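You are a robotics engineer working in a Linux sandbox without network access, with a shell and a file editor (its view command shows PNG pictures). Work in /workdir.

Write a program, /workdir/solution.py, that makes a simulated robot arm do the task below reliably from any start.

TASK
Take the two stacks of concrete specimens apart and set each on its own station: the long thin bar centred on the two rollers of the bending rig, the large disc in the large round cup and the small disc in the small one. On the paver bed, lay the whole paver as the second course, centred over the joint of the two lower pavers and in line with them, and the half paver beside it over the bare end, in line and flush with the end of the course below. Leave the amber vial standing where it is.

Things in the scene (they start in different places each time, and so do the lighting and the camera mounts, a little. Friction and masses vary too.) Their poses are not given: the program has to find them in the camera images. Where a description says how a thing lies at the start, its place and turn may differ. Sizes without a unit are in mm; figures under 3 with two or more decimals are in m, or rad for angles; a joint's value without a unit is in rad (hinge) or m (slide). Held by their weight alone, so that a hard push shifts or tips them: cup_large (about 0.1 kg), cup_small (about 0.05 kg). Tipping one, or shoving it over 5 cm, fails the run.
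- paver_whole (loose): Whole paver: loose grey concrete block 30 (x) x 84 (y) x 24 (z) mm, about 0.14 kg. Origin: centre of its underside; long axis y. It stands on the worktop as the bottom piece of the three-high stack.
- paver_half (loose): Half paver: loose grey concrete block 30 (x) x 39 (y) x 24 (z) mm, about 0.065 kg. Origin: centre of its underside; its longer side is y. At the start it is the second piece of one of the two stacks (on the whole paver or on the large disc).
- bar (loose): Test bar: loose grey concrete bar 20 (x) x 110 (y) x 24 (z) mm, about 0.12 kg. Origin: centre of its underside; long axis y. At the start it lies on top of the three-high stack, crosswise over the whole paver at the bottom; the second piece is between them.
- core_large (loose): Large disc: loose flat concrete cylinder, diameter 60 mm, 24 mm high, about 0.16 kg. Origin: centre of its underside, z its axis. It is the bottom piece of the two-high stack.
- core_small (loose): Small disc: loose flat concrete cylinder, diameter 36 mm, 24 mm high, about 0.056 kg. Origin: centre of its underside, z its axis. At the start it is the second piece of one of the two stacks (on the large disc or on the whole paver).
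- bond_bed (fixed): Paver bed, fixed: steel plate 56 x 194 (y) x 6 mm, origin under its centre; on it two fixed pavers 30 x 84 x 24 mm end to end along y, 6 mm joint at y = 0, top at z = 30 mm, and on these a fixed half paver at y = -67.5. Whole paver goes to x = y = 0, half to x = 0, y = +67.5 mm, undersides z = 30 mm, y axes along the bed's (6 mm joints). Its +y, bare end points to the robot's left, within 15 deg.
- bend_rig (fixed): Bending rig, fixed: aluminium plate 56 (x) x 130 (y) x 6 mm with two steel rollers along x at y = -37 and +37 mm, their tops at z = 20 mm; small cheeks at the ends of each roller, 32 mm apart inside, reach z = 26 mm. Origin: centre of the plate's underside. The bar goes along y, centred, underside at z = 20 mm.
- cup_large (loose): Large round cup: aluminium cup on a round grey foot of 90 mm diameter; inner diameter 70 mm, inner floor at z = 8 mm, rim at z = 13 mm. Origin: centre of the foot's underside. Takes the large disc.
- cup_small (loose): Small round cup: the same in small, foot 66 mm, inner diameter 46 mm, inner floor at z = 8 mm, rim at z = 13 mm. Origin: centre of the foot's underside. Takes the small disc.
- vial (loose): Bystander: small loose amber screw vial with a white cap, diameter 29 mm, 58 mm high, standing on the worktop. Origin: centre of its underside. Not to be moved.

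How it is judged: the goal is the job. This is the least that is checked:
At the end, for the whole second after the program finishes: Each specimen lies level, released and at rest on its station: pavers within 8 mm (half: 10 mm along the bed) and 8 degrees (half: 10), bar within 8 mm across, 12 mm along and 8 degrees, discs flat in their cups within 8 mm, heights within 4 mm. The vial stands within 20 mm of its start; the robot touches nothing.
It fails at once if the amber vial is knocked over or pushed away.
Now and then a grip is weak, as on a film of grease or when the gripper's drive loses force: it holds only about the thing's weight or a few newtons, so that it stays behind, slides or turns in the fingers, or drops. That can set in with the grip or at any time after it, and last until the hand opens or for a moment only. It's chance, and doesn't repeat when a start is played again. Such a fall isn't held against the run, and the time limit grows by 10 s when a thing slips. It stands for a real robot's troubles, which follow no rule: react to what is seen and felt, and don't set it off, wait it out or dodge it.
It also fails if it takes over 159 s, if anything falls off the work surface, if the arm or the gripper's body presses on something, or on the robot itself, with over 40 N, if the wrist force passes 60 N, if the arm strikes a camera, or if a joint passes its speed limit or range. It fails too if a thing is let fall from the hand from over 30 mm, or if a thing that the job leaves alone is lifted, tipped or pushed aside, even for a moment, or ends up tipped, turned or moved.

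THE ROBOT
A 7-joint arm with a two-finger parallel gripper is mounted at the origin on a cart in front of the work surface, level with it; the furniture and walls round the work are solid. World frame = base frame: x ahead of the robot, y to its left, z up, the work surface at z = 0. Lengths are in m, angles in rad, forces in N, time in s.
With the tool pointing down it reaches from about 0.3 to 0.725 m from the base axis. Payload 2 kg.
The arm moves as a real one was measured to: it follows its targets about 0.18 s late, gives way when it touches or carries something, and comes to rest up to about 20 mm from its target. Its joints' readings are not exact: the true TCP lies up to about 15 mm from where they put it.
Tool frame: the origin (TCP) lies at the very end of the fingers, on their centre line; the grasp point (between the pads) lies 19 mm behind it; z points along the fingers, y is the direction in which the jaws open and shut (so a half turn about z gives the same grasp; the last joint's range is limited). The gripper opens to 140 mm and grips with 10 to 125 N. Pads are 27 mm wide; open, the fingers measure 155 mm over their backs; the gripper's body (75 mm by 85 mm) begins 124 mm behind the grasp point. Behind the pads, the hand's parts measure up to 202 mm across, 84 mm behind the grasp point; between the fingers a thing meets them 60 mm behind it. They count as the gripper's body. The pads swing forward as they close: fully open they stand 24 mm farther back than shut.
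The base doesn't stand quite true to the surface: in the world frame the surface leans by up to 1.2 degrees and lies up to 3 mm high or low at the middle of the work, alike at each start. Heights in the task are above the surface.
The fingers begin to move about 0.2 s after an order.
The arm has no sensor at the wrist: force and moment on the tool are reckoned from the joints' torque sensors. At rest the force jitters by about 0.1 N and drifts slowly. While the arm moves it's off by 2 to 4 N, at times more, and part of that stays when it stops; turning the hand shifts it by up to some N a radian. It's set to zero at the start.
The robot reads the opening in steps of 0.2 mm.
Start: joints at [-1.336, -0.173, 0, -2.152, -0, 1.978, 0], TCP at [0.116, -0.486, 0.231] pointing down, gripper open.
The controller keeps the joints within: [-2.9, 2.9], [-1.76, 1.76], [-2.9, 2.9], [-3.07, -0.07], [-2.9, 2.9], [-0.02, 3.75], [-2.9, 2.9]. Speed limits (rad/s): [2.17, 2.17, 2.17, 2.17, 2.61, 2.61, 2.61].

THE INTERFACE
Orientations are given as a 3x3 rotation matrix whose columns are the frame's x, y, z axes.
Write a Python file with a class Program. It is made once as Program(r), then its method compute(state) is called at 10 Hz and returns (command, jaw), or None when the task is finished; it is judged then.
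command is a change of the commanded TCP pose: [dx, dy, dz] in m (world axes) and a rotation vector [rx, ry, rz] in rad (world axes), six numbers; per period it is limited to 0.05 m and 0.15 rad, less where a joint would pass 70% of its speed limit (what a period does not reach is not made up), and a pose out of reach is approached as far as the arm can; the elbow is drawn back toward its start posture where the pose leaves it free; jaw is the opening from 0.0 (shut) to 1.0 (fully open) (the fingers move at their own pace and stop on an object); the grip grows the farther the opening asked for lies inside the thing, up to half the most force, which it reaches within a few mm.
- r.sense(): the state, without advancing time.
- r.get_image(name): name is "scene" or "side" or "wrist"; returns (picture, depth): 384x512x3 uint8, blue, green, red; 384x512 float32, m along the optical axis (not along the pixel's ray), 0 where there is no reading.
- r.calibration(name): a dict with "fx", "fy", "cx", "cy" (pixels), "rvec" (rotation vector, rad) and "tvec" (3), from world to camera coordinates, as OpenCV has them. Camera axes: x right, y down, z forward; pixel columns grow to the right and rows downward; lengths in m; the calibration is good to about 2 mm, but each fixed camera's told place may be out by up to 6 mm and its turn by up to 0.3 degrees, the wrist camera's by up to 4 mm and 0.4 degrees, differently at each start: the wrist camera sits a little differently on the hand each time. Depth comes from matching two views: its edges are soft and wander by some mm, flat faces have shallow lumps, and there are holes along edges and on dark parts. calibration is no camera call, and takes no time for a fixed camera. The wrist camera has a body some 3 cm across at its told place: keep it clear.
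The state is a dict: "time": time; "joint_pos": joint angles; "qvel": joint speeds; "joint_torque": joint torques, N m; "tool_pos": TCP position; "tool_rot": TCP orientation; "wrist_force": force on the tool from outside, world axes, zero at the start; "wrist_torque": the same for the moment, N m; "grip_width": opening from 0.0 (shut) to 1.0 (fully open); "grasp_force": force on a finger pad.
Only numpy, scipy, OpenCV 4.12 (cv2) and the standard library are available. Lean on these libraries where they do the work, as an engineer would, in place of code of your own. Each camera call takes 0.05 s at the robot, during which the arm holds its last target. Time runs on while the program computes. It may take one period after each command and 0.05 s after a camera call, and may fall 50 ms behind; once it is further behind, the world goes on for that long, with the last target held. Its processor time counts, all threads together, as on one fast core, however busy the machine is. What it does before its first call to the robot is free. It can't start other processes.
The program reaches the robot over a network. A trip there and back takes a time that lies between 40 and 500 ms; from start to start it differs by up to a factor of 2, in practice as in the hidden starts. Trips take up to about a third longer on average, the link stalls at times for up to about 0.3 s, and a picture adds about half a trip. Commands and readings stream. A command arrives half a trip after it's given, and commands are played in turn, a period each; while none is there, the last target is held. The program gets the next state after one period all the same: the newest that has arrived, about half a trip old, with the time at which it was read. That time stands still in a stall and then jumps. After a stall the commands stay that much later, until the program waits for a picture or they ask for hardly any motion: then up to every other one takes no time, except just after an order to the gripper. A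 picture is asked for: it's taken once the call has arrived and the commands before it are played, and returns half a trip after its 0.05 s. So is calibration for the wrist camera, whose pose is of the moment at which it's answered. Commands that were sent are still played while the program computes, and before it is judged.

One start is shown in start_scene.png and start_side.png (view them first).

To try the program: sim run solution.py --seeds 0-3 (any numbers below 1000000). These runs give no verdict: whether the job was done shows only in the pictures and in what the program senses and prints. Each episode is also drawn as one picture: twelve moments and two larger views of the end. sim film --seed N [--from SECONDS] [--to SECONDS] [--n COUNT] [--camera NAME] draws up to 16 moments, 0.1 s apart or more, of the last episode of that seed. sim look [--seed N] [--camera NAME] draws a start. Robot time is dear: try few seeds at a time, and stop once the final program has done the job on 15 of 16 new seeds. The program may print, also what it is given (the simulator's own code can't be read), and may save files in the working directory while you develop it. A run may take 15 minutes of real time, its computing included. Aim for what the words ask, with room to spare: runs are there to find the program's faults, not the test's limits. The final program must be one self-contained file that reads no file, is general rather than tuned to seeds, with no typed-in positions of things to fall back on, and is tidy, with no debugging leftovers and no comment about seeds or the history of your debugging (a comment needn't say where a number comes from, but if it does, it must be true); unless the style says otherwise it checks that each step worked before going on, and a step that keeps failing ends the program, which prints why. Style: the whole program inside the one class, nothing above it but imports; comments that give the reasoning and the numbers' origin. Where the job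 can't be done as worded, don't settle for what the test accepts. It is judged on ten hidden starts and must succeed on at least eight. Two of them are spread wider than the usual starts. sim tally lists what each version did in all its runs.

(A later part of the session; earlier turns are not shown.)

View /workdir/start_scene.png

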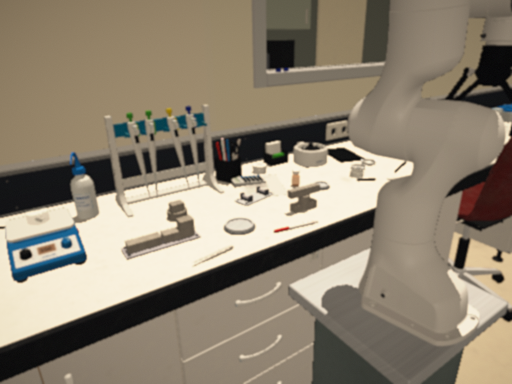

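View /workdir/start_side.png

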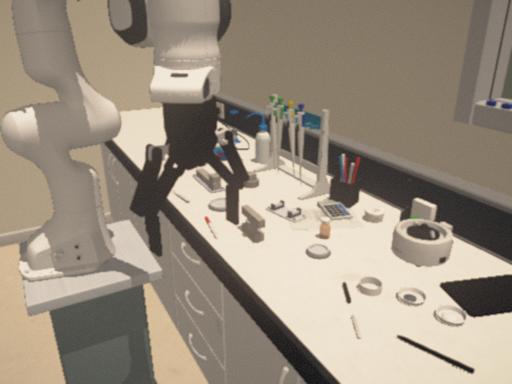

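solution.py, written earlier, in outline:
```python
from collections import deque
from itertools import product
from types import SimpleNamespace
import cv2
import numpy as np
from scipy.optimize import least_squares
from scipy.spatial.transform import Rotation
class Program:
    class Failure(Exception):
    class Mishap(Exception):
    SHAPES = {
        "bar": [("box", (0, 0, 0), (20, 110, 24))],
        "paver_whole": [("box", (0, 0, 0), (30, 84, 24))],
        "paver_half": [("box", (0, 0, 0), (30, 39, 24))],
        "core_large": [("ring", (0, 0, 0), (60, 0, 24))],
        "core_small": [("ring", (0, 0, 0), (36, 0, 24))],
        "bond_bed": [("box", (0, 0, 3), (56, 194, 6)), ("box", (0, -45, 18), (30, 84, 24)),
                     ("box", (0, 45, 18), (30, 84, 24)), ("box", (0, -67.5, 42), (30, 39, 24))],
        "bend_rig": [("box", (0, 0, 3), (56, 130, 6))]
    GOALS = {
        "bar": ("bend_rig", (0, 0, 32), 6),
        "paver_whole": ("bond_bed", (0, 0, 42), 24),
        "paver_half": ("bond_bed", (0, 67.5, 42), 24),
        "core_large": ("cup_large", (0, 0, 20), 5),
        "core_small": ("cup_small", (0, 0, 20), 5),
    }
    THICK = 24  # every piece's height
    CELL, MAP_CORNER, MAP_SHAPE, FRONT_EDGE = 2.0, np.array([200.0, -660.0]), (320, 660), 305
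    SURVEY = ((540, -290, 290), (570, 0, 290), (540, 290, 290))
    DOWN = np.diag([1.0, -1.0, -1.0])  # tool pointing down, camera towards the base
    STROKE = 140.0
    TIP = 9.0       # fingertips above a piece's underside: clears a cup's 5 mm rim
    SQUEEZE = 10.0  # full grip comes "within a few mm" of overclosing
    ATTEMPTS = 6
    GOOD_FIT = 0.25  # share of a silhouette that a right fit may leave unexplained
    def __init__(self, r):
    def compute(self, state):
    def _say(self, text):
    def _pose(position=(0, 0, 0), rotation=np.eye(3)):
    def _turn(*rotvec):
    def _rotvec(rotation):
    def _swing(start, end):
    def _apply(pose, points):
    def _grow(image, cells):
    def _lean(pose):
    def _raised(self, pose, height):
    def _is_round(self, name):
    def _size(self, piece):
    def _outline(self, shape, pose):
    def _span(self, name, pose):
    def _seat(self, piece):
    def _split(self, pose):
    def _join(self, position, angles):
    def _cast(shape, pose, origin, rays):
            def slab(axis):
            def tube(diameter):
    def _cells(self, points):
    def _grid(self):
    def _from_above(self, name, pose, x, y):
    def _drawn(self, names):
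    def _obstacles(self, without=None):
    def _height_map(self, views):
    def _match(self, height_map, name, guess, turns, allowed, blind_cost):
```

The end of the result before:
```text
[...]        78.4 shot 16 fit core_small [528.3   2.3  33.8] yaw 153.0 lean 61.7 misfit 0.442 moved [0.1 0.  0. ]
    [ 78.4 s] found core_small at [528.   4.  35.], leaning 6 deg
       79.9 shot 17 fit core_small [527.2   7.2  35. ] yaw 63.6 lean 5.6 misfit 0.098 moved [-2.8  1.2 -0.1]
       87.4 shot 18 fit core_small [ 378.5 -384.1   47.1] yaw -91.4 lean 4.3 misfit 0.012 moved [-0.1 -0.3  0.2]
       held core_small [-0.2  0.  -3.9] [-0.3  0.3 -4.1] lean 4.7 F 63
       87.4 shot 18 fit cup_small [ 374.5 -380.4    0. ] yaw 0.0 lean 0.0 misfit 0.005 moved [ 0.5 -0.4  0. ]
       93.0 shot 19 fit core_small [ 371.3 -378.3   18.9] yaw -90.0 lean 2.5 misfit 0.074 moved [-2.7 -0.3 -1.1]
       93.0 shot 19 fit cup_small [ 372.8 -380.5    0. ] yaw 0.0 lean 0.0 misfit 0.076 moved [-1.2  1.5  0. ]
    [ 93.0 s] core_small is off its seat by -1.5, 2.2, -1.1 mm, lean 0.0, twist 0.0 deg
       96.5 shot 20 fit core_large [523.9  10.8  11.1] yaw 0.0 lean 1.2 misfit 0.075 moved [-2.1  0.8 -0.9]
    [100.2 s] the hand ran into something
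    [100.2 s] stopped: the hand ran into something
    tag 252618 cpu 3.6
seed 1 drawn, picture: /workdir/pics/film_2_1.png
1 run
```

```bash
cd /workdir; cat > tr.py <<'E'
import pickle,sys,numpy as np
from scipy.spatial.transform import Rotation as Ro
np.set_printoptions(precision=1,suppress=True,linewidth=250,sign=' ',floatmode='fixed')
D=pickle.load(open('data/run_%s.pkl'%sys.argv[1],'rb'))
a=list(map(float,sys.argv[2:]))
f=lambda v:' '.join('%6.1f'%x for x in v)
for st,T,S,op,names,dt in D['trace']:
    if any(a[i]<=st['time']<=a[i+1] for i in range(0,len(a),2)):
        print('%6.2f %-9s'%(st['time'],names[-2] if len(names)>1 else ''),f(T[:3,3]),'|e',f(st['tool_pos']*1000-T[:3,3]),'|r',f(np.degrees(Ro.from_matrix(st['tool_rot']@T[:3,:3].T).as_rotvec())),'|b',f(S[:3,3]-T[:3,3]),'|F',f(st['wrist_force']),'|w %.0f %.1f %.0f'%(op,st['grip_width']*140,st['grasp_force']),'qv %.2f'%abs(st['qvel']).max())
E
cat > res.py <<'E'
import pickle,sys,numpy as np,cv2
from types import SimpleNamespace as NS
from solution import Program
def load(tag):
    D=pickle.load(open('data/run_%s.pkl'%tag,'rb'))
    p=Program(None);p.optics=D['optics'];p.mount=D['mount'];p.clutter=D['clutter'];p.state=D['trace'][-1][0]
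    r,c=np.indices((384,512));p.rays=np.tensordot(np.linalg.inv(p.optics),np.stack([c,r,r*0+1]),1).astype('f4')
    return D,p
if __name__=='__main__':
  D,p=load(sys.argv[1]);out=[]
  for i in map(int,sys.argv[2:]):
    s=NS(**D['shots'][i]);v=p._develop(s);poses=dict(s.poses)
    for j,n,g,q,m,fr in D['fits']:
        if j==i and m<.3: poses[n]=q
    rays=np.tensordot(v.camera[:3,:3].astype('f4'),p.rays,1);eye=v.camera[:3,3];d=np.float32(-eye[2])/rays[2]
    for n,q in poses.items(): d=np.minimum(d,p._cast(p.SHAPES[n],q,eye,rays))
    e=cv2.GaussianBlur(d,(7,7),1.1)-v.depth
    w=cv2.applyColorMap(np.clip(128+e*12,0,255).astype('u1'),cv2.COLORMAP_JET);w[~v.valid]=0
    out.append(cv2.resize(np.vstack([s.picture[90:310,150:370],w[90:310,150:370]]),None,fx=2,fy=2,interpolation=0))
  while len(out)%4: out.append(out[0]*0)
  cv2.imwrite('m.png',np.vstack([np.hstack(out[i:i+4]) for i in range(0,len(out),4)]))
E
python3 res.py 252618 3 4 5 8 11 12 15 19; python3 tr.py 252618 45 58.5 74.5 77.2 97 101
```

View /workdir/m.png

```text
 45.06 _rest      534.1 -135.2   64.7 |e   -6.6    6.6    1.1 |r    0.7    0.3   -0.0 |b    0.2    3.3    3.9 |F   -3.6    7.2   -0.4 |w 80 80.0 0 qv 0.08
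 45.16 _move      534.2 -133.9   59.7 |e   -6.6    5.5    6.1 |r    0.7    0.3   -0.6 |b    3.0   -0.0    3.5 |F   -3.6    6.9    0.2 |w 58 80.0 0 qv 0.08
 45.62 _move      534.4 -131.1   48.8 |e   -6.6    3.4   16.8 |r    0.8    0.3   -1.9 |b    4.6   -1.9    3.4 |F   -3.3    7.2   -0.3 |w 58 80.0 0 qv 0.01
 45.71 _move      534.6 -128.6   39.1 |e   -6.8    0.9   26.5 |r    0.7    0.4   -3.1 |b    5.4   -2.9    3.4 |F   -2.9    7.1   -0.2 |w 58 80.0 0 qv 0.00
 45.81 _move      534.7 -127.9   36.7 |e   -6.8    0.4   28.9 |r    0.7    0.4   -3.4 |b    5.8   -3.5    3.4 |F   -3.2    7.0    0.1 |w 58 80.0 0 qv 0.03
 45.92 _settle    534.7 -127.9   36.7 |e   -6.9    0.5   27.1 |r    0.7    0.5   -3.1 |b    6.7   -4.3    3.4 |F   -4.2    8.0    1.3 |w 58 70.1 0 qv 0.10
 46.01 _settle    534.7 -127.9   36.7 |e   -5.9    0.3   22.0 |r    0.6    0.5   -2.4 |b    7.8   -4.9    3.2 |F   -5.0    7.8    0.8 |w 58 58.1 0 qv 0.17
 46.12 _settle    534.7 -127.9   36.7 |e   -4.7    0.2   12.5 |r    0.4    0.5   -1.4 |b    8.5   -4.7    3.1 |F   -4.0    9.3   -0.2 |w 58 58.1 0 qv 0.20
 46.21 _settle    534.7 -127.9   36.7 |e   -4.5    0.4    4.8 |r    0.3    0.7   -0.9 |b    9.2   -4.4    2.9 |F   -4.3    7.3   -0.9 |w 58 58.1 0 qv 0.15
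 46.32 _settle    534.7 -127.9   36.7 |e   -4.3    0.4   -0.1 |r    0.3    0.9   -0.6 |b    9.8   -4.4    3.0 |F   -5.0    8.8    0.7 |w 58 58.1 0 qv 0.07
 46.42 _settle    534.7 -127.9   36.7 |e   -3.1    0.1   -0.6 |r    0.3    0.8   -0.5 |b   10.1   -4.5    3.4 |F   -4.5    8.0    1.2 |w 58 58.1 0 qv 0.06
 46.51 _settle    534.7 -127.9   36.7 |e   -1.6   -0.1    0.4 |r    0.4    0.7   -0.5 |b    9.9   -4.6    3.1 |F   -4.6    7.9    0.6 |w 58 58.1 0 qv 0.05
 46.61 _lower     534.7 -127.9   35.9 |e   -0.3    0.1    1.9 |r    0.4    0.6   -0.5 |b    9.6   -4.6    3.1 |F   -4.9    7.4    0.5 |w 58 58.1 0 qv 0.05
 46.72 _lower     534.8 -128.0   33.8 |e    0.4    0.6    4.3 |r    0.4    0.5   -0.4 |b    9.3   -4.8    3.1 |F   -4.7    7.5    0.3 |w 58 58.1 0 qv 0.05
 46.81 _lower     534.9 -128.0   30.7 |e    0.9    0.9    7.5 |r    0.4    0.4   -0.4 |b    9.1   -5.0    3.1 |F   -4.3    7.7    0.5 |w 58 58.1 0 qv 0.04
 46.92 _lower     535.0 -128.0   27.1 |e    1.4    1.0   11.2 |r    0.5    0.3   -0.3 |b    8.7   -5.2    3.1 |F   -3.8    7.9    0.4 |w 58 58.1 0 qv 0.04
 47.02 _lower     535.1 -128.0   23.3 |e    1.8    1.1   15.0 |r    0.5    0.2   -0.3 |b    8.2   -5.4    3.1 |F   -4.3    7.9    0.5 |w 58 58.1 0 qv 0.04
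 47.12 _lower     535.2 -128.1   19.7 |e    2.4    1.0   18.1 |r    0.5    0.1   -0.3 |b    7.5   -5.5    3.1 |F   -4.3    8.3    0.9 |w 58 58.1 0 qv 0.05
 47.22 _lower     535.3 -128.1   16.6 |e    3.0    0.8   19.3 |r    0.5    0.0   -0.3 |b    6.7   -5.5    3.1 |F   -4.3    7.9    0.6 |w 58 58.1 0 qv 0.07
 47.30 _lower     535.4 -128.1   14.5 |e    3.4    0.4   18.9 |r    0.4   -0.0   -0.3 |b    6.0   -5.5    3.1 |F   -4.3    7.9    0.1 |w 58 58.1 0 qv 0.08
 47.41 _lower     535.4 -128.1   13.7 |e    3.7   -0.1   15.5 |r    0.3   -0.0   -0.2 |b    5.2   -5.3    3.1 |F   -4.4    7.2    0.7 |w 58 58.1 0 qv 0.09
 47.51 _lower     535.4 -128.1   13.7 |e    3.9   -0.6   11.5 |r    0.3    0.0   -0.1 |b    4.5   -5.1    3.1 |F   -4.0    7.6    1.5 |w 58 58.1 0 qv 0.09
 47.62 _lower     535.4 -128.1   13.7 |e    3.8   -0.9    7.4 |r    0.2    0.1   -0.1 |b    3.9   -4.9    3.1 |F   -3.3    7.3    0.8 |w 58 58.1 0 qv 0.07
 47.72 _lower     535.4 -128.1   13.7 |e    3.3   -1.1    4.6 |r    0.1    0.1    0.0 |b    3.5   -4.7    3.1 |F   -2.7    7.7    1.1 |w 58 58.1 0 qv 0.05
 47.82 _lower     535.4 -128.1   13.7 |e    2.7   -1.0    3.0 |r    0.1    0.1    0.1 |b    3.2   -4.5    3.1 |F   -2.3    7.7    1.4 |w 58 58.1 0 qv 0.03
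 47.92 _lower     535.4 -128.1   13.7 |e    2.3   -0.9    2.4 |r    0.1    0.1    0.2 |b    2.9   -4.4    2.1 |F   -2.6    8.2    1.7 |w 58 58.1 0 qv 0.03
 48.01 _lower     535.4 -128.1   13.7 |e    2.1   -0.8    2.1 |r    0.1    0.1    0.2 |b    2.6   -4.3    1.6 |F   -2.2    8.4    1.7 |w 58 58.1 0 qv 0.02
 48.10 _lower     535.4 -128.1   13.7 |e    2.0   -0.7    1.9 |r    0.1    0.1    0.3 |b    2.2   -4.2    1.4 |F   -2.2    8.5    1.9 |w 58 58.1 0 qv 0.02
 48.22 _lower     535.4 -128.1   13.7 |e    1.8   -0.6    1.5 |r    0.1    0.1    0.3 |b    1.9   -4.1    1.5 |F   -1.6    8.2    2.0 |w 58 58.1 0 qv 0.02
 48.31 _pick      535.4 -128.1   13.7 |e    1.5   -0.6    1.1 |r    0.0    0.1    0.3 |b    1.9   -4.1    1.5 |F   -2.2    8.6    2.1 |w 20 58.1 0 qv 0.02
 48.42 _pick      535.4 -128.1   13.7 |e    1.1   -0.5    0.5 |r    0.0    0.1    0.4 |b    1.9   -4.1    1.5 |F   -1.7    8.6    2.3 |w 20 58.1 0 qv 0.02
 48.52 _pick      535.4 -128.1   13.7 |e    0.7   -0.4   -0.0 |r    0.0    0.1    0.4 |b    1.9   -4.1    1.5 |F   -1.5    8.6    1.9 |w 20 58.1 0 qv 0.02
 48.62 _pick      535.4 -128.1   13.7 |e    0.5   -0.3   -0.3 |r    0.0    0.1    0.4 |b    1.9   -4.1    1.5 |F   -2.0    8.5    1.7 |w 20 58.1 0 qv 0.02
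 48.72 _pick      535.4 -128.1   13.7 |e    0.4   -0.3   -0.4 |r    0.1    0.1    0.5 |b    1.9   -4.1    1.5 |F   -2.1    8.5    1.7 |w 20 48.0 0 qv 0.02
 48.82 _move      535.4 -128.1   19.5 |e    0.8   -0.4   -5.5 |r    0.0   -0.0    0.5 |b    1.5   -3.9    1.4 |F   -0.2    7.8    1.7 |w 20 26.8 63 qv 0.05
 48.92 _move      535.4 -128.1   33.9 |e    0.8   -0.4  -19.6 |r    0.0   -0.1    0.5 |b    1.3   -3.8    1.4 |F   -2.0    8.0    0.5 |w 20 26.8 63 qv 0.03
 49.02 _move      535.4 -128.1   52.5 |e    0.1   -0.2  -38.8 |r    0.1    0.0    0.5 |b    1.5   -3.8    1.4 |F   -2.5    7.4    2.7 |w 20 26.8 63 qv 0.02
 49.12 _move      535.4 -128.1   71.1 |e    0.1   -0.2  -57.4 |r    0.1    0.0    0.5 |b    1.6   -3.8    1.4 |F   -2.1    7.5    2.6 |w 20 26.8 64 qv 0.01
 49.21 _move      534.5 -127.4   85.2 |e    1.3   -1.1  -71.0 |r    0.0   -0.0    0.6 |b    1.5   -3.8    1.4 |F   -2.3    7.8    0.0 |w 20 26.8 63 qv 0.03
 49.32 _move      528.1 -122.2   90.4 |e    9.4   -6.6  -71.4 |r   -0.1   -0.3    0.5 |b    0.7   -3.5    1.4 |F   -2.5    7.8   -3.6 |w 20 26.8 63 qv 0.17
 49.41 _move      516.5 -112.5   90.5 |e   21.2  -16.1  -60.7 |r   -0.1   -0.4    0.2 |b    0.6   -3.5    1.4 |F   -3.3    6.6   -4.5 |w 20 26.8 63 qv 0.35
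 49.52 _move      500.9  -98.6   90.5 |e   37.2  -29.4  -41.2 |r    0.0   -0.5   -0.2 |b    0.6   -3.5    1.4 |F   -3.3    6.8   -2.1 |w 20 26.8 63 qv 0.43
 49.61 _move      482.5  -81.0   90.5 |e   55.3  -46.2  -23.7 |r    0.1   -0.7   -0.7 |b    0.6   -3.5    1.4 |F   -2.6    8.5    1.2 |w 20 26.8 63 qv 0.38
 49.71 _move      462.9  -59.9   90.6 |e   73.0  -64.6   -9.3 |r    0.1   -0.8   -1.2 |b    0.6   -3.5    1.4 |F   -3.6    6.0    0.9 |w 20 26.8 63 qv 0.30
 49.81 _move      443.4  -35.8   90.7 |e   87.0  -82.5   -3.4 |r    0.2   -0.9   -1.6 |b    0.6   -3.5    1.4 |F   -1.4    5.7    0.7 |w 20 26.8 63 qv 0.32
 49.92 _move      425.2   -9.0   90.7 |e   90.5  -97.0   -4.7 |r    0.4   -0.2   -2.1 |b    0.6   -3.5    1.4 |F   -3.6    7.2    1.1 |w 20 26.8 63 qv 0.51
 50.01 _move      409.4   20.0   90.8 |e   89.0 -111.0   -7.4 |r    0.5    0.6   -2.5 |b    0.6   -3.5    1.4 |F   -2.3    7.7   -1.3 |w 20 26.8 63 qv 0.62
 50.11 _move      396.9   50.8   90.9 |e   81.6 -121.0   -8.9 |r    0.6    1.2   -2.8 |b    0.6   -3.5    1.4 |F   -3.2    7.2   -0.2 |w 20 26.8 63 qv 0.68
 50.22 _move      388.3   83.0   91.0 |e   68.7 -126.8   -8.5 |r    0.4    1.5   -2.9 |b    0.6   -3.5    1.4 |F   -2.5    5.8   -1.0 |w 20 26.8 63 qv 0.67
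 50.32 _move      384.0  115.9   91.1 |e   53.5 -133.3   -7.3 |r    0.0    1.7   -2.8 |b    0.6   -3.5    1.4 |F   -5.1    8.1   -0.9 |w 20 26.8 63 qv 0.62
 50.42 _move      384.0  149.2   91.1 |e   35.7 -139.2   -5.9 |r   -0.5    1.6   -2.7 |b    0.6   -3.5    1.4 |F   -3.7    7.1   -0.4 |w 20 26.8 63 qv 0.53
 50.52 _move      388.2  182.2   91.2 |e   16.6 -143.1   -5.0 |r   -0.7    1.4   -2.7 |b    0.6   -3.5    1.4 |F   -4.6    6.9    1.4 |w 20 26.8 63 qv 0.48
 50.61 _move      396.0  214.3   91.3 |e   -2.2 -147.3   -4.3 |r   -0.9    1.2   -2.7 |b    0.6   -3.5    1.4 |F   -3.5    6.0    0.1 |w 20 26.8 63 qv 0.53
 50.72 _move      406.8  244.9   91.4 |e  -21.9 -144.3   -3.6 |r   -1.1    0.9   -2.5 |b    0.6   -3.5    1.4 |F   -4.8    7.4    0.5 |w 20 26.8 63 qv 0.57
 50.82 _move      419.6  273.3   91.4 |e  -40.2 -143.3   -3.1 |r   -1.3    0.3   -2.4 |b    0.6   -3.5    1.4 |F   -4.7    8.2   -2.1 |w 20 26.8 63 qv 0.59
 50.92 _move      433.3  298.8   91.5 |e  -55.8 -140.0   -0.8 |r   -1.5   -0.3   -2.2 |b    0.6   -3.5    1.4 |F   -4.7    8.8   -1.3 |w 20 26.8 63 qv 0.54
 51.02 _move      446.6  320.8   91.5 |e  -66.3 -131.0    2.4 |r   -1.2   -0.7   -2.0 |b    0.6   -3.5    1.4 |F   -5.3    8.4    0.1 |w 20 26.8 63 qv 0.53
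 51.12 _move      458.4  338.4   91.6 |e  -69.6 -118.1    5.1 |r   -1.0   -1.1   -1.6 |b    0.6   -3.5    1.4 |F   -5.7    8.1   -2.3 |w 20 26.8 63 qv 0.70
 51.21 _move      467.5  351.1   91.6 |e  -67.1 -103.9    6.3 |r   -0.8   -1.4   -1.2 |b    0.6   -3.5    1.4 |F   -7.0    7.9   -1.5 |w 20 26.8 63 qv 0.78
 51.31 _move      472.7  358.0   91.6 |e  -57.4  -82.9    5.8 |r   -0.4   -1.7   -0.6 |b    0.6   -3.5    1.4 |F   -5.0    7.9   -0.9 |w 20 26.8 63 qv 0.83
 51.42 _move      473.6  359.2   91.6 |e  -43.0  -57.3    3.6 |r   -0.1   -1.6    0.2 |b    0.6   -3.5    1.4 |F   -5.1    9.8   -0.7 |w 20 26.8 63 qv 0.82
 51.52 _rest      473.6  359.2   91.6 |e  -30.8  -36.3    1.1 |r    0.1   -1.2    0.7 |b    0.6   -3.5    1.4 |F   -5.9    6.7   -2.1 |w 20 26.8 63 qv 0.74
 51.62 _rest      473.6  359.2   91.6 |e  -20.5  -20.0   -1.2 |r    0.3   -0.8    1.1 |b    0.6   -3.5    1.4 |F   -4.5    9.0   -1.9 |w 20 26.8 63 qv 0.59
 51.72 _rest      473.6  359.2   91.6 |e  -12.9   -9.4   -3.4 |r    0.4   -0.5    1.3 |b    0.6   -3.5    1.4 |F   -4.2    9.4   -1.4 |w 20 26.8 63 qv 0.37
 51.81 _rest      473.6  359.2   91.6 |e   -8.7   -4.5   -5.0 |r    0.5   -0.3    1.4 |b    0.6   -3.5    1.4 |F   -4.2    8.8   -1.1 |w 20 26.8 63 qv 0.18
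 51.92 _rest      473.6  359.2   91.6 |e   -6.4   -3.3   -6.0 |r    0.4   -0.2    1.3 |b    0.6   -3.5    1.4 |F   -4.4    8.5   -0.6 |w 20 26.8 63 qv 0.13
 52.02 _rest      473.6  359.2   91.6 |e   -5.5   -3.8   -5.8 |r    0.3   -0.2    1.3 |b    0.6   -3.5    1.4 |F   -5.2    8.3   -1.3 |w 20 26.8 63 qv 0.12
 52.12 _rest      473.6  359.2   91.6 |e   -5.0   -4.1   -5.8 |r    0.2   -0.3    1.3 |b    0.6   -3.5    1.4 |F   -5.0    8.0   -1.0 |w 20 26.8 63 qv 0.12
 52.22 _rest      473.6  359.2   91.6 |e   -4.6   -4.3   -5.9 |r    0.1   -0.4    1.3 |b    0.6   -3.5    1.4 |F   -5.2    8.3   -1.2 |w 20 26.8 63 qv 0.11
 52.32 _rest      473.6  359.2   91.6 |e   -4.3   -4.6   -6.1 |r   -0.0   -0.5    1.3 |b    0.6   -3.5    1.4 |F   -5.0    7.7   -1.0 |w 20 26.8 63 qv 0.11
 52.42 _rest      473.6  359.2   91.6 |e   -4.0   -4.9   -6.2 |r   -0.1   -0.5    1.3 |b    0.6   -3.5    1.4 |F   -5.1    8.1   -0.7 |w 20 26.8 63 qv 0.10
 52.51 _rest      473.6  359.2   91.6 |e   -3.6   -5.3   -6.4 |r   -0.2   -0.6    1.3 |b    0.6   -3.5    1.4 |F   -5.4    8.3   -0.8 |w 20 26.8 63 qv 0.10
 52.62 _rest      473.6  359.2   91.6 |e   -3.2   -5.7   -6.5 |r   -0.3   -0.6    1.3 |b    0.6   -3.5    1.4 |F   -4.9    8.4   -0.5 |w 20 26.8 63 qv 0.10
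 52.72 _rest      473.6  359.2   91.6 |e   -2.8   -6.0   -6.6 |r   -0.4   -0.7    1.3 |b    0.6   -3.5    1.4 |F   -5.4    8.7   -0.5 |w 20 26.8 63 qv 0.09
 52.82 _rest      473.6  359.2   91.6 |e   -2.5   -6.4   -6.7 |r   -0.5   -0.8    1.3 |b    0.6   -3.5    1.4 |F   -5.2    8.4   -0.8 |w 20 26.8 63 qv 0.09
 52.92 _rest      473.6  359.2   91.6 |e   -2.2   -6.7   -6.7 |r   -0.6   -0.8    1.3 |b    0.6   -3.5    1.4 |F   -5.7    8.7   -1.0 |w 20 26.8 63 qv 0.09
 53.01 _rest      473.6  359.2   91.6 |e   -1.9   -6.9   -6.8 |r   -0.7   -0.9    1.3 |b    0.6   -3.5    1.4 |F   -5.7    8.6   -0.6 |w 20 26.8 63 qv 0.08
 53.12 _rest      473.6  359.2   91.6 |e   -1.5   -7.2   -6.9 |r   -0.7   -0.9    1.3 |b    0.6   -3.5    1.4 |F   -5.7    8.8   -0.6 |w 20 26.8 63 qv 0.08
 53.21 _move      473.8  358.7   86.8 |e   -1.6   -6.9   -2.1 |r   -0.8   -1.0    1.3 |b    1.1   -0.1    4.5 |F   -5.6    9.3   -0.7 |w 20 26.8 63 qv 0.08
 53.65 _move      474.3  357.7   78.5 |e   -1.9   -5.9    6.0 |r   -1.0   -1.1    1.1 |b    1.4    1.7    5.7 |F   -6.0    9.3   -0.5 |w 20 26.8 63 qv 0.01
 53.76 _move      474.5  357.3   75.5 |e   -2.0   -5.7    8.9 |r   -1.0   -1.1    1.1 |b    1.5    2.8    6.2 |F   -6.2    9.1   -0.5 |w 20 26.8 63 qv 0.00
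 53.85 _settle    474.5  357.3   75.5 |e   -2.0   -5.5    9.0 |r   -0.9   -1.1    1.0 |b    1.6    3.3    6.6 |F   -5.9    8.8   -0.7 |w 20 26.8 63 qv 0.04
 53.95 _settle    474.5  357.3   75.5 |e   -2.4   -5.0    8.9 |r   -0.8   -1.0    0.9 |b    2.0    3.9    6.8 |F   -5.7    8.4    0.1 |w 20 26.8 63 qv 0.05
 54.06 _settle    474.5  357.3   75.5 |e   -3.5   -5.0    6.7 |r   -0.8   -0.7    0.6 |b    3.0    5.2    6.6 |F   -5.6    8.5   -0.1 |w 20 26.8 63 qv 0.06
 54.16 _settle    474.5  357.3   75.5 |e   -4.5   -5.3    3.6 |r   -0.8   -0.4    0.4 |b    4.3    6.3    6.0 |F   -5.7    8.6   -0.8 |w 20 26.8 63 qv 0.06
 54.25 _settle    474.5  357.3   75.5 |e   -4.6   -5.1    1.7 |r   -0.8   -0.2    0.3 |b    5.1    7.1    5.6 |F   -5.8    9.1   -1.5 |w 20 26.8 63 qv 0.05
 54.36 _settle    474.5  357.3   75.5 |e   -3.8   -4.2    1.1 |r   -0.7   -0.1    0.0 |b    5.3    7.5    5.6 |F   -5.5    8.4   -1.3 |w 20 26.8 63 qv 0.05
 54.46 _settle    474.5  357.3   75.5 |e   -2.7   -3.0    1.3 |r   -0.6   -0.1   -0.1 |b    5.3    7.5    5.5 |F   -6.2    7.9   -1.4 |w 20 26.8 63 qv 0.05
 54.56 _settle    474.5  357.3   75.5 |e   -1.6   -1.7    1.5 |r   -0.5   -0.1   -0.2 |b    5.3    7.5    5.2 |F   -6.5    8.3   -2.0 |w 20 26.8 63 qv 0.05
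 54.66 _settle    474.5  357.3   75.5 |e   -0.8   -0.9    1.3 |r   -0.4   -0.1   -0.4 |b    5.4    7.5    4.9 |F   -5.2    7.7   -1.9 |w 20 26.8 63 qv 0.05
 54.75 _settle    474.5  357.3   75.5 |e   -0.5   -0.4    1.0 |r   -0.3   -0.0   -0.5 |b    5.5    7.6    4.7 |F   -5.3    7.7   -2.4 |w 20 26.8 63 qv 0.04
 54.85 _lower     474.5  357.3   74.8 |e   -0.5   -0.3    1.4 |r   -0.3    0.0   -0.6 |b    5.6    7.7    4.7 |F   -5.0    7.7   -2.3 |w 20 26.8 63 qv 0.04
 54.95 _lower     474.6  357.3   72.8 |e   -0.7   -0.3    3.2 |r   -0.3    0.1   -0.6 |b    5.7    7.7    4.7 |F   -5.0    8.3   -2.4 |w 20 26.8 63 qv 0.04
 55.06 _lower     474.7  357.4   69.9 |e   -0.9   -0.3    6.0 |r   -0.3    0.1   -0.7 |b    5.8    7.8    4.7 |F   -4.9    8.4   -2.5 |w 20 26.8 63 qv 0.04
 55.16 _lower     474.8  357.4   66.2 |e   -1.1   -0.4    9.5 |r   -0.3    0.1   -0.8 |b    6.0    7.8    4.7 |F   -4.8    8.7   -2.3 |w 20 26.8 63 qv 0.04
 55.26 _lower     475.0  357.4   62.2 |e   -1.4   -0.5   13.2 |r   -0.3    0.1   -0.8 |b    6.2    8.0    4.7 |F   -4.9    8.9   -2.3 |w 20 26.8 63 qv 0.04
 55.35 _lower     475.2  357.4   58.0 |e   -1.9   -0.8   16.4 |r   -0.4    0.2   -0.7 |b    6.5    8.2    4.7 |F   -4.4    8.7   -1.9 |w 20 26.8 63 qv 0.04
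 55.45 _lower     475.4  357.4   53.9 |e   -2.2   -1.0   18.6 |r   -0.4    0.3   -0.6 |b    6.8    8.4    4.7 |F   -4.6    9.1   -1.8 |w 20 26.8 63 qv 0.05
 55.55 _lower     475.5  357.4   50.2 |e   -1.9   -0.8   19.3 |r   -0.4    0.3   -0.5 |b    6.9    8.5    4.7 |F   -4.1    8.9   -1.5 |w 20 26.8 63 qv 0.08
 55.65 _lower     475.7  357.4   47.3 |e   -1.3   -0.3   18.5 |r   -0.3    0.3   -0.4 |b    6.8    8.3    4.7 |F   -4.4    9.5   -0.9 |w 20 26.8 63 qv 0.09
 55.74 _lower     475.7  357.4   45.3 |e   -0.6    0.1   16.5 |r   -0.3    0.3   -0.3 |b    6.6    8.1    4.7 |F   -4.2    9.7   -0.2 |w 20 26.8 63 qv 0.10
 55.86 _lower     475.8  357.4   44.6 |e    0.3    0.7   12.1 |r   -0.2    0.3   -0.3 |b    6.3    7.9    4.7 |F   -5.2    9.2   -1.1 |w 20 26.8 63 qv 0.10
 55.96 _lower     475.8  357.4   44.6 |e    0.9    1.2    8.1 |r   -0.2    0.3   -0.2 |b    6.0    7.6    4.7 |F   -4.8    9.7   -1.4 |w 20 26.8 63 qv 0.08
 56.05 _lower     475.8  357.4   44.6 |e    1.4    1.5    5.0 |r   -0.2    0.3   -0.1 |b    5.6    7.3    4.7 |F   -4.6    8.9   -0.8 |w 20 26.8 63 qv 0.06
 56.16 _lower     475.8  357.4   44.6 |e    1.9    1.8    2.4 |r   -0.1    0.3   -0.1 |b    5.2    6.9    4.7 |F   -5.3   10.1   -0.9 |w 20 26.8 63 qv 0.04
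 56.25 _let_go    475.8  357.4   44.6 |e    2.1    1.9    1.3 |r   -0.1    0.3   -0.1 |b    5.2    6.9    4.7 |F   -4.9    9.8   -0.4 |w 58 26.8 63 qv 0.03
 56.35 _let_go    475.8  357.4   44.6 |e    2.3    2.0    1.1 |r   -0.1    0.2   -0.1 |b    5.2    6.9    4.7 |F   -5.1   10.0   -0.0 |w 58 26.8 63 qv 0.02
 56.46 _let_go    475.8  357.4   44.6 |e    2.5    2.2    1.2 |r   -0.1    0.2   -0.0 |b    5.2    6.9    4.7 |F   -4.9    9.8   -0.5 |w 58 26.8 63 qv 0.03
 56.56 _let_go    475.8  357.4   44.6 |e    2.6    2.3    1.2 |r   -0.1    0.2   -0.0 |b    5.2    6.9    4.7 |F   -4.8    9.6   -0.8 |w 58 26.8 63 qv 0.02
 56.65 _let_go    475.8  357.4   44.6 |e    2.7    2.3    1.2 |r   -0.1    0.2   -0.0 |b    5.2    6.9    4.7 |F   -4.7    9.4    0.5 |w 58 34.7 0 qv 0.02
 56.76 _move      475.5  357.4   50.0 |e    3.3    2.8   -4.1 |r    0.0    0.1   -0.0 |b    3.8    5.7    4.1 |F   -5.1    9.6    0.5 |w 58 57.6 0 qv 0.02
 56.86 _move      475.0  357.4   62.8 |e    4.0    2.9  -16.9 |r    0.0    0.1   -0.0 |b    3.0    4.9    4.0 |F   -5.4    9.3    0.3 |w 58 58.1 0 qv 0.02
 56.96 _move      474.4  357.3   77.3 |e    4.7    3.0  -31.3 |r    0.0    0.1   -0.0 |b    2.5    4.5    4.0 |F   -5.5    9.2    0.5 |w 58 58.1 0 qv 0.02
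 57.06 _move      473.9  357.3   87.6 |e    5.1    3.0  -41.7 |r    0.0    0.1   -0.0 |b    2.3    4.3    4.0 |F   -5.2    9.4    0.7 |w 58 58.1 0 qv 0.02
 57.15 _move      473.9  357.3   89.5 |e    5.4    3.3  -42.8 |r    0.1    0.0   -0.0 |b    1.7    3.8    4.0 |F   -5.1    9.3   -1.1 |w 58 58.1 0 qv 0.04
 57.25 _rest      473.9  357.3   89.5 |e    7.1    4.7  -37.6 |r    0.4   -0.3   -0.0 |b    1.7    3.8    4.0 |F   -5.1    8.9   -1.9 |w 80 58.1 0 qv 0.15
 57.36 _rest      473.9  357.3   89.5 |e    7.5    5.1  -26.0 |r    0.6   -0.6   -0.0 |b    1.7    3.8    4.0 |F   -3.3   10.0   -0.5 |w 80 58.1 0 qv 0.25
 57.46 _rest      473.9  357.3   89.5 |e    6.6    4.6  -13.1 |r    0.6   -0.8   -0.0 |b    1.7    3.8    4.0 |F   -6.0    8.6    0.2 |w 80 58.1 0 qv 0.24
 57.56 _rest      473.9  357.3   89.5 |e    6.1    4.4   -3.4 |r    0.7   -1.0   -0.0 |b    1.7    3.8    4.0 |F   -5.5   10.1    1.4 |w 80 58.1 0 qv 0.14
 57.64 _move      474.9  358.0   84.6 |e    4.8    3.7    5.3 |r    0.8   -1.1    0.6 |b   -0.9    2.0    3.8 |F   -4.3    9.4    1.3 |w 58 63.9 0 qv 0.04
 58.13 _move      477.0  359.5   74.9 |e    2.7    1.7   15.4 |r    0.8   -1.1    2.0 |b   -2.4    1.0    3.7 |F   -3.9   10.2    0.8 |w 58 80.0 0 qv 0.00
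 58.23 _move      478.5  360.6   68.1 |e    1.2    0.7   22.1 |r    0.8   -1.1    2.9 |b   -3.2    0.5    3.7 |F   -4.1   10.2    0.7 |w 58 80.0 0 qv 0.00
 58.33 _move      478.5  360.6   67.8 |e    1.0    0.5   22.3 |r    0.8   -1.0    2.9 |b   -3.5    0.2    3.6 |F   -3.7   10.6    1.2 |w 58 80.0 0 qv 0.01
 58.42 _settle    478.5  360.6   67.8 |e   -0.3   -0.4   20.7 |r    0.7   -0.9    2.8 |b   -3.5    0.3    3.5 |F   -3.9    9.5    1.2 |w 58 72.1 0 qv 0.03
 74.58 _lower     525.2    9.8   37.0 |e   -4.8    0.4    6.7 |r    0.2   -0.2   -0.1 |b    5.4    0.8    3.7 |F    1.1    6.0    0.1 |w 64 64.1 0 qv 0.04
 74.67 _lower     525.2    9.8   37.0 |e   -5.0    0.3    6.0 |r    0.2   -0.1   -0.1 |b    6.3    0.7    2.3 |F    1.4    6.0    0.4 |w 64 64.1 0 qv 0.03
 74.77 _lower     525.2    9.8   37.0 |e   -5.0    0.3    6.0 |r    0.2   -0.1   -0.1 |b    7.2    0.6    1.6 |F    1.2    6.0    0.8 |w 64 64.1 0 qv 0.03
 74.87 _lower     525.2    9.8   37.0 |e   -5.1    0.3    6.0 |r    0.2   -0.1   -0.1 |b    8.0    0.5    1.2 |F    1.5    6.0    0.9 |w 64 64.1 0 qv 0.03
 74.97 _lower     525.2    9.8   37.0 |e   -4.9    0.4    5.7 |r    0.2   -0.2   -0.1 |b    8.8    0.5    0.4 |F    1.0    6.2    1.0 |w 64 64.1 0 qv 0.03
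 75.08 _lower     525.2    9.8   37.0 |e   -4.5    0.4    4.5 |r    0.2   -0.2   -0.1 |b    9.5    0.4   -0.4 |F    1.2    6.2    0.7 |w 64 64.1 0 qv 0.05
 75.17 _lower     525.2    9.8   37.0 |e   -4.0    0.3    2.9 |r    0.1   -0.1   -0.1 |b   10.1    0.4   -0.7 |F    1.6    6.7    0.1 |w 64 64.1 0 qv 0.06
 75.28 _lower     525.2    9.8   37.0 |e   -3.3    0.3    1.6 |r    0.1   -0.1   -0.0 |b   10.5    0.3   -0.5 |F    1.4    6.7   -0.0 |w 64 64.1 0 qv 0.05
 75.38 _pick      525.2    9.8   37.0 |e   -2.4    0.2    0.8 |r    0.1   -0.1   -0.0 |b   10.5    0.3   -0.5 |F    1.9    6.7    0.2 |w 26 64.1 0 qv 0.04
 75.47 _pick      525.2    9.8   37.0 |e   -1.5    0.2    0.2 |r    0.1   -0.0   -0.0 |b   10.5    0.3   -0.5 |F    1.5    6.6    1.2 |w 26 64.1 0 qv 0.04
 75.58 _pick      525.2    9.8   37.0 |e   -0.7    0.2   -0.4 |r    0.1   -0.0   -0.0 |b   10.5    0.3   -0.5 |F    1.9    6.7    1.5 |w 26 64.1 0 qv 0.03
 75.67 _pick      525.2    9.8   37.0 |e   -0.1    0.2   -0.7 |r    0.1   -0.0   -0.0 |b   10.5    0.3   -0.5 |F    1.5    6.8    1.5 |w 26 64.1 0 qv 0.02
 75.78 _pick      525.2    9.8   37.0 |e    0.5    0.2   -0.8 |r    0.1   -0.0   -0.0 |b   10.5    0.3   -0.5 |F    1.8    7.1    1.4 |w 26 64.1 0 qv 0.02
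 75.88 _pick      525.2    9.8   37.0 |e    0.7    0.3   -0.8 |r    0.1   -0.0   -0.0 |b   10.5    0.3   -0.5 |F    1.5    7.0    1.4 |w 26 43.6 0 qv 0.02
 75.97 _let_go    525.2    9.8   37.0 |e    2.2    0.3    0.6 |r    0.1   -0.2   -0.0 |b   10.5    0.3   -0.5 |F    3.2    6.5    0.8 |w 50 31.8 63 qv 0.04
 76.08 _let_go    525.2    9.8   37.0 |e    2.2    0.3    0.1 |r    0.1   -0.2   -0.1 |b   10.5    0.3   -0.5 |F    1.5    6.3   -0.6 |w 50 31.8 63 qv 0.02
 76.17 _let_go    525.2    9.8   37.0 |e    2.2    0.3   -0.2 |r    0.1   -0.2   -0.1 |b   10.5    0.3   -0.5 |F    1.1    6.0    1.0 |w 50 31.8 63 qv 0.02
 76.27 _let_go    525.2    9.8   37.0 |e    2.2    0.3   -0.2 |r    0.1   -0.2   -0.1 |b   10.5    0.3   -0.5 |F    0.9    6.1    1.1 |w 50 31.8 63 qv 0.02
 76.37 _let_go    525.2    9.8   37.0 |e    2.2    0.3   -0.2 |r    0.1   -0.2   -0.1 |b   10.5    0.3   -0.5 |F    1.2    5.9    1.1 |w 50 31.8 63 qv 0.02
 76.47 _move      525.0    9.9   42.5 |e    2.3    0.3   -5.9 |r    0.1   -0.1   -0.1 |b    9.5    0.2   -0.3 |F    1.4    6.2    0.5 |w 50 49.2 0 qv 0.02
 76.58 _move      524.6   10.0   55.3 |e    2.7    0.3  -18.8 |r    0.2   -0.1   -0.1 |b    9.0    0.0   -0.3 |F    1.8    6.1    0.1 |w 50 49.9 0 qv 0.02
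 76.67 _move      524.1   10.2   69.7 |e    3.2    0.2  -33.3 |r    0.2   -0.1   -0.0 |b    8.8   -0.1   -0.3 |F    2.2    6.0    0.3 |w 50 49.9 0 qv 0.02
 76.77 _move      523.7   10.3   80.1 |e    3.5    0.2  -43.7 |r    0.2   -0.1   -0.0 |b    8.6   -0.2   -0.3 |F    2.0    6.1    0.2 |w 50 49.9 0 qv 0.02
 76.87 _move      523.6   10.3   82.0 |e    3.8    0.2  -45.4 |r    0.2   -0.1   -0.0 |b    8.2   -0.2   -0.2 |F    1.7    5.7    0.3 |w 50 49.9 0 qv 0.01
 76.97 _move      526.2   10.3   87.1 |e    3.6    0.2  -48.6 |r    0.3   -0.7   -0.0 |b    6.5   -0.4   -0.2 |F    1.5    6.1   -0.5 |w 140 49.9 0 qv 0.05
 77.07 _move      532.6   10.4  100.2 |e   -0.3    0.5  -55.4 |r    0.6   -1.8   -0.0 |b    4.3   -0.6   -0.2 |F    0.2    6.3   -0.9 |w 140 49.9 0 qv 0.25
 77.17 _move      541.1   10.6  117.4 |e   -7.5    1.0  -61.6 |r    1.1   -3.0    0.0 |b    3.4   -0.7   -0.2 |F    1.5    5.9   -0.5 |w 140 49.9 0 qv 0.32
 97.09 _settle    522.9   11.1   33.4 |e   -5.8   -4.5   21.6 |r    0.2   -0.2    1.0 |b    6.0   -1.8    1.8 |F    1.9    5.3    1.1 |w 88 88.0 0 qv 0.19
 97.19 _settle    522.9   11.1   33.4 |e   -7.3   -1.4   12.3 |r    0.3    0.3    0.8 |b    7.9   -2.1    1.8 |F    3.4    3.6    0.1 |w 88 88.0 0 qv 0.22
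 97.28 _settle    522.9   11.1   33.4 |e   -7.9    0.8    4.7 |r    0.4    0.7    0.7 |b    9.3   -2.4    1.6 |F    2.9    4.6   -1.1 |w 88 88.0 0 qv 0.18
 97.39 _settle    522.9   11.1   33.4 |e   -7.4    1.6   -0.1 |r    0.4    1.0    0.6 |b   10.1   -2.8    1.7 |F    2.3    6.7   -0.5 |w 88 88.0 0 qv 0.09
 97.49 _settle    522.9   11.1   33.4 |e   -5.2    1.2   -0.7 |r    0.4    0.9    0.5 |b   10.1   -2.8    2.1 |F    1.9    6.8    0.5 |w 88 88.0 0 qv 0.07
 97.58 _settle    522.9   11.1   33.4 |e   -2.6    0.6    0.3 |r    0.4    0.8    0.4 |b    9.9   -2.7    1.8 |F    0.9    6.6    0.8 |w 88 88.0 0 qv 0.06
 97.69 _settle    522.9   11.1   33.4 |e   -0.5   -0.0    1.4 |r    0.3    0.6    0.3 |b    9.6   -2.5    1.1 |F    1.3    6.6   -0.5 |w 88 88.0 0 qv 0.06
 97.79 _lower     522.9   11.1   32.7 |e    0.2   -0.4    2.7 |r    0.3    0.5    0.2 |b    9.5   -2.4    1.1 |F    1.0    6.4   -0.6 |w 88 88.0 0 qv 0.06
 97.88 _lower     523.0   11.1   30.5 |e    0.4   -0.4    4.8 |r    0.2    0.5    0.1 |b    9.5   -2.4    1.1 |F    1.1    6.1   -0.8 |w 88 88.0 0 qv 0.06
 97.98 _lower     523.1   11.0   27.5 |e    0.6   -0.2    7.9 |r    0.2    0.4    0.1 |b    9.4   -2.4    1.1 |F    1.0    6.3   -0.2 |w 88 88.0 0 qv 0.05
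 98.09 _lower     523.3   11.0   23.9 |e    0.9    0.1   11.5 |r    0.1    0.4    0.1 |b    9.0   -2.5    1.1 |F    1.4    6.1    0.0 |w 88 88.0 0 qv 0.05
 98.19 _lower     523.4   11.0   20.1 |e    1.2    0.3   14.8 |r    0.1    0.3    0.1 |b    8.5   -2.5    1.1 |F    1.8    5.6    0.5 |w 88 88.0 0 qv 0.05
 98.29 _lower     523.5   10.9   16.4 |e    1.6    0.4   17.3 |r    0.1    0.2    0.0 |b    8.0   -2.5    1.1 |F    1.3    5.4    0.3 |w 88 88.0 0 qv 0.05
 98.39 _lower     523.6   10.9   13.4 |e    2.2    0.3   18.1 |r    0.0    0.2    0.0 |b    7.4   -2.5    1.1 |F    1.2    5.4    1.0 |w 88 88.0 0 qv 0.07
 98.49 _lower     523.7   10.9   11.3 |e    2.6    0.2   17.1 |r    0.0    0.1    0.0 |b    6.8   -2.5    1.1 |F    0.2    4.8    0.2 |w 88 88.0 0 qv 0.09
 98.58 _lower     523.7   10.8   10.5 |e    3.0    0.1   14.4 |r    0.0    0.1   -0.0 |b    6.1   -2.5    1.1 |F    1.4    6.0    0.5 |w 88 88.0 0 qv 0.09
 98.69 _lower     523.7   10.8   10.5 |e    3.3   -0.0   10.1 |r    0.0    0.1   -0.0 |b    5.4   -2.5    1.1 |F    1.8    6.0    0.6 |w 88 88.0 0 qv 0.09
 98.79 _lower     523.7   10.8   10.5 |e    3.5   -0.1    6.5 |r    0.0    0.1   -0.0 |b    4.8   -2.5    1.1 |F    1.7    5.0    0.3 |w 88 88.0 0 qv 0.08
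 98.89 _lower     523.7   10.8   10.5 |e    3.5   -0.0    3.7 |r    0.0    0.2   -0.0 |b    4.2   -2.5    1.1 |F    1.4    4.2    0.3 |w 88 88.0 0 qv 0.05
 98.98 _lower     523.7   10.8   10.5 |e    3.3   -0.1    2.1 |r    0.0    0.2   -0.0 |b    3.7   -2.5    1.1 |F    1.2    5.0    0.2 |w 88 88.0 0 qv 0.03
 99.09 _pick      523.7   10.8   10.5 |e    3.0   -0.1    1.4 |r   -0.0    0.2   -0.0 |b    3.7   -2.5    1.1 |F    1.8    5.0    0.3 |w 50 88.0 0 qv 0.03
 99.18 _pick      523.7   10.8   10.5 |e    2.8   -0.2    1.2 |r   -0.0    0.2    0.0 |b    3.7   -2.5    1.1 |F    1.8    4.9    0.6 |w 50 88.0 0 qv 0.03
 99.29 _pick      523.7   10.8   10.5 |e    2.6   -0.2    0.8 |r   -0.1    0.2    0.0 |b    3.7   -2.5    1.1 |F    1.7    5.3    0.5 |w 50 88.0 0 qv 0.03
 99.39 _pick      523.7   10.8   10.5 |e    2.3   -0.3    0.5 |r   -0.1    0.2    0.0 |b    3.7   -2.5    1.1 |F    1.9    5.1    0.4 |w 50 88.0 0 qv 0.03
 99.49 _pick      523.7   10.8   10.5 |e    2.1   -0.4    0.3 |r   -0.1    0.2    0.0 |b    3.7   -2.5    1.1 |F    2.0    5.0   -0.1 |w 50 80.0 0 qv 0.03
 99.59 _move      523.7   10.8   15.9 |e    2.4   -0.6   -4.7 |r   -0.2    0.1    0.1 |b    2.6   -2.2    0.8 |F   -7.2    4.9   17.1 |w 50 56.4 51 qv 0.12
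 99.68 _move      523.7   10.8   28.0 |e    3.2   -1.0  -15.3 |r   -0.2   -0.1    0.0 |b    1.7   -1.9    0.5 |F    1.8    5.3   -2.4 |w 50 55.7 66 qv 0.03
 99.78 _move      523.7   10.8   40.5 |e    1.7   -1.1  -29.0 |r   -0.3    0.1    0.1 |b    1.9   -1.7    0.5 |F    0.9    5.1    0.8 |w 50 55.7 66 qv 0.02
 99.89 _move      522.2    5.5   46.9 |e    3.2    4.3  -35.4 |r   -0.3    0.1    0.1 |b    1.9   -1.5    0.5 |F    1.8    4.9    1.5 |w 50 55.7 67 qv 0.02
 99.98 _move      518.1  -11.0   47.1 |e    7.5   20.8  -35.4 |r   -0.2    0.0    0.1 |b    1.9   -1.5    0.5 |F    2.3    4.9   -2.3 |w 50 55.7 66 qv 0.02
100.08 _move      526.8    9.9   23.9 |e    0.0    0.0  -10.0 |r    0.0    0.0    0.0 |b    1.9   -1.5    0.5 |F    2.1    5.5   -3.6 |w 50 55.7 66 qv 0.09
100.19            526.8    9.9   23.9 |e    1.0   -0.6   -2.5 |r   -0.1   -0.3   -0.0 |b    1.9   -1.5    0.5 |F    1.9    5.6   -2.7 |w 50 55.7 66 qv 0.20
```

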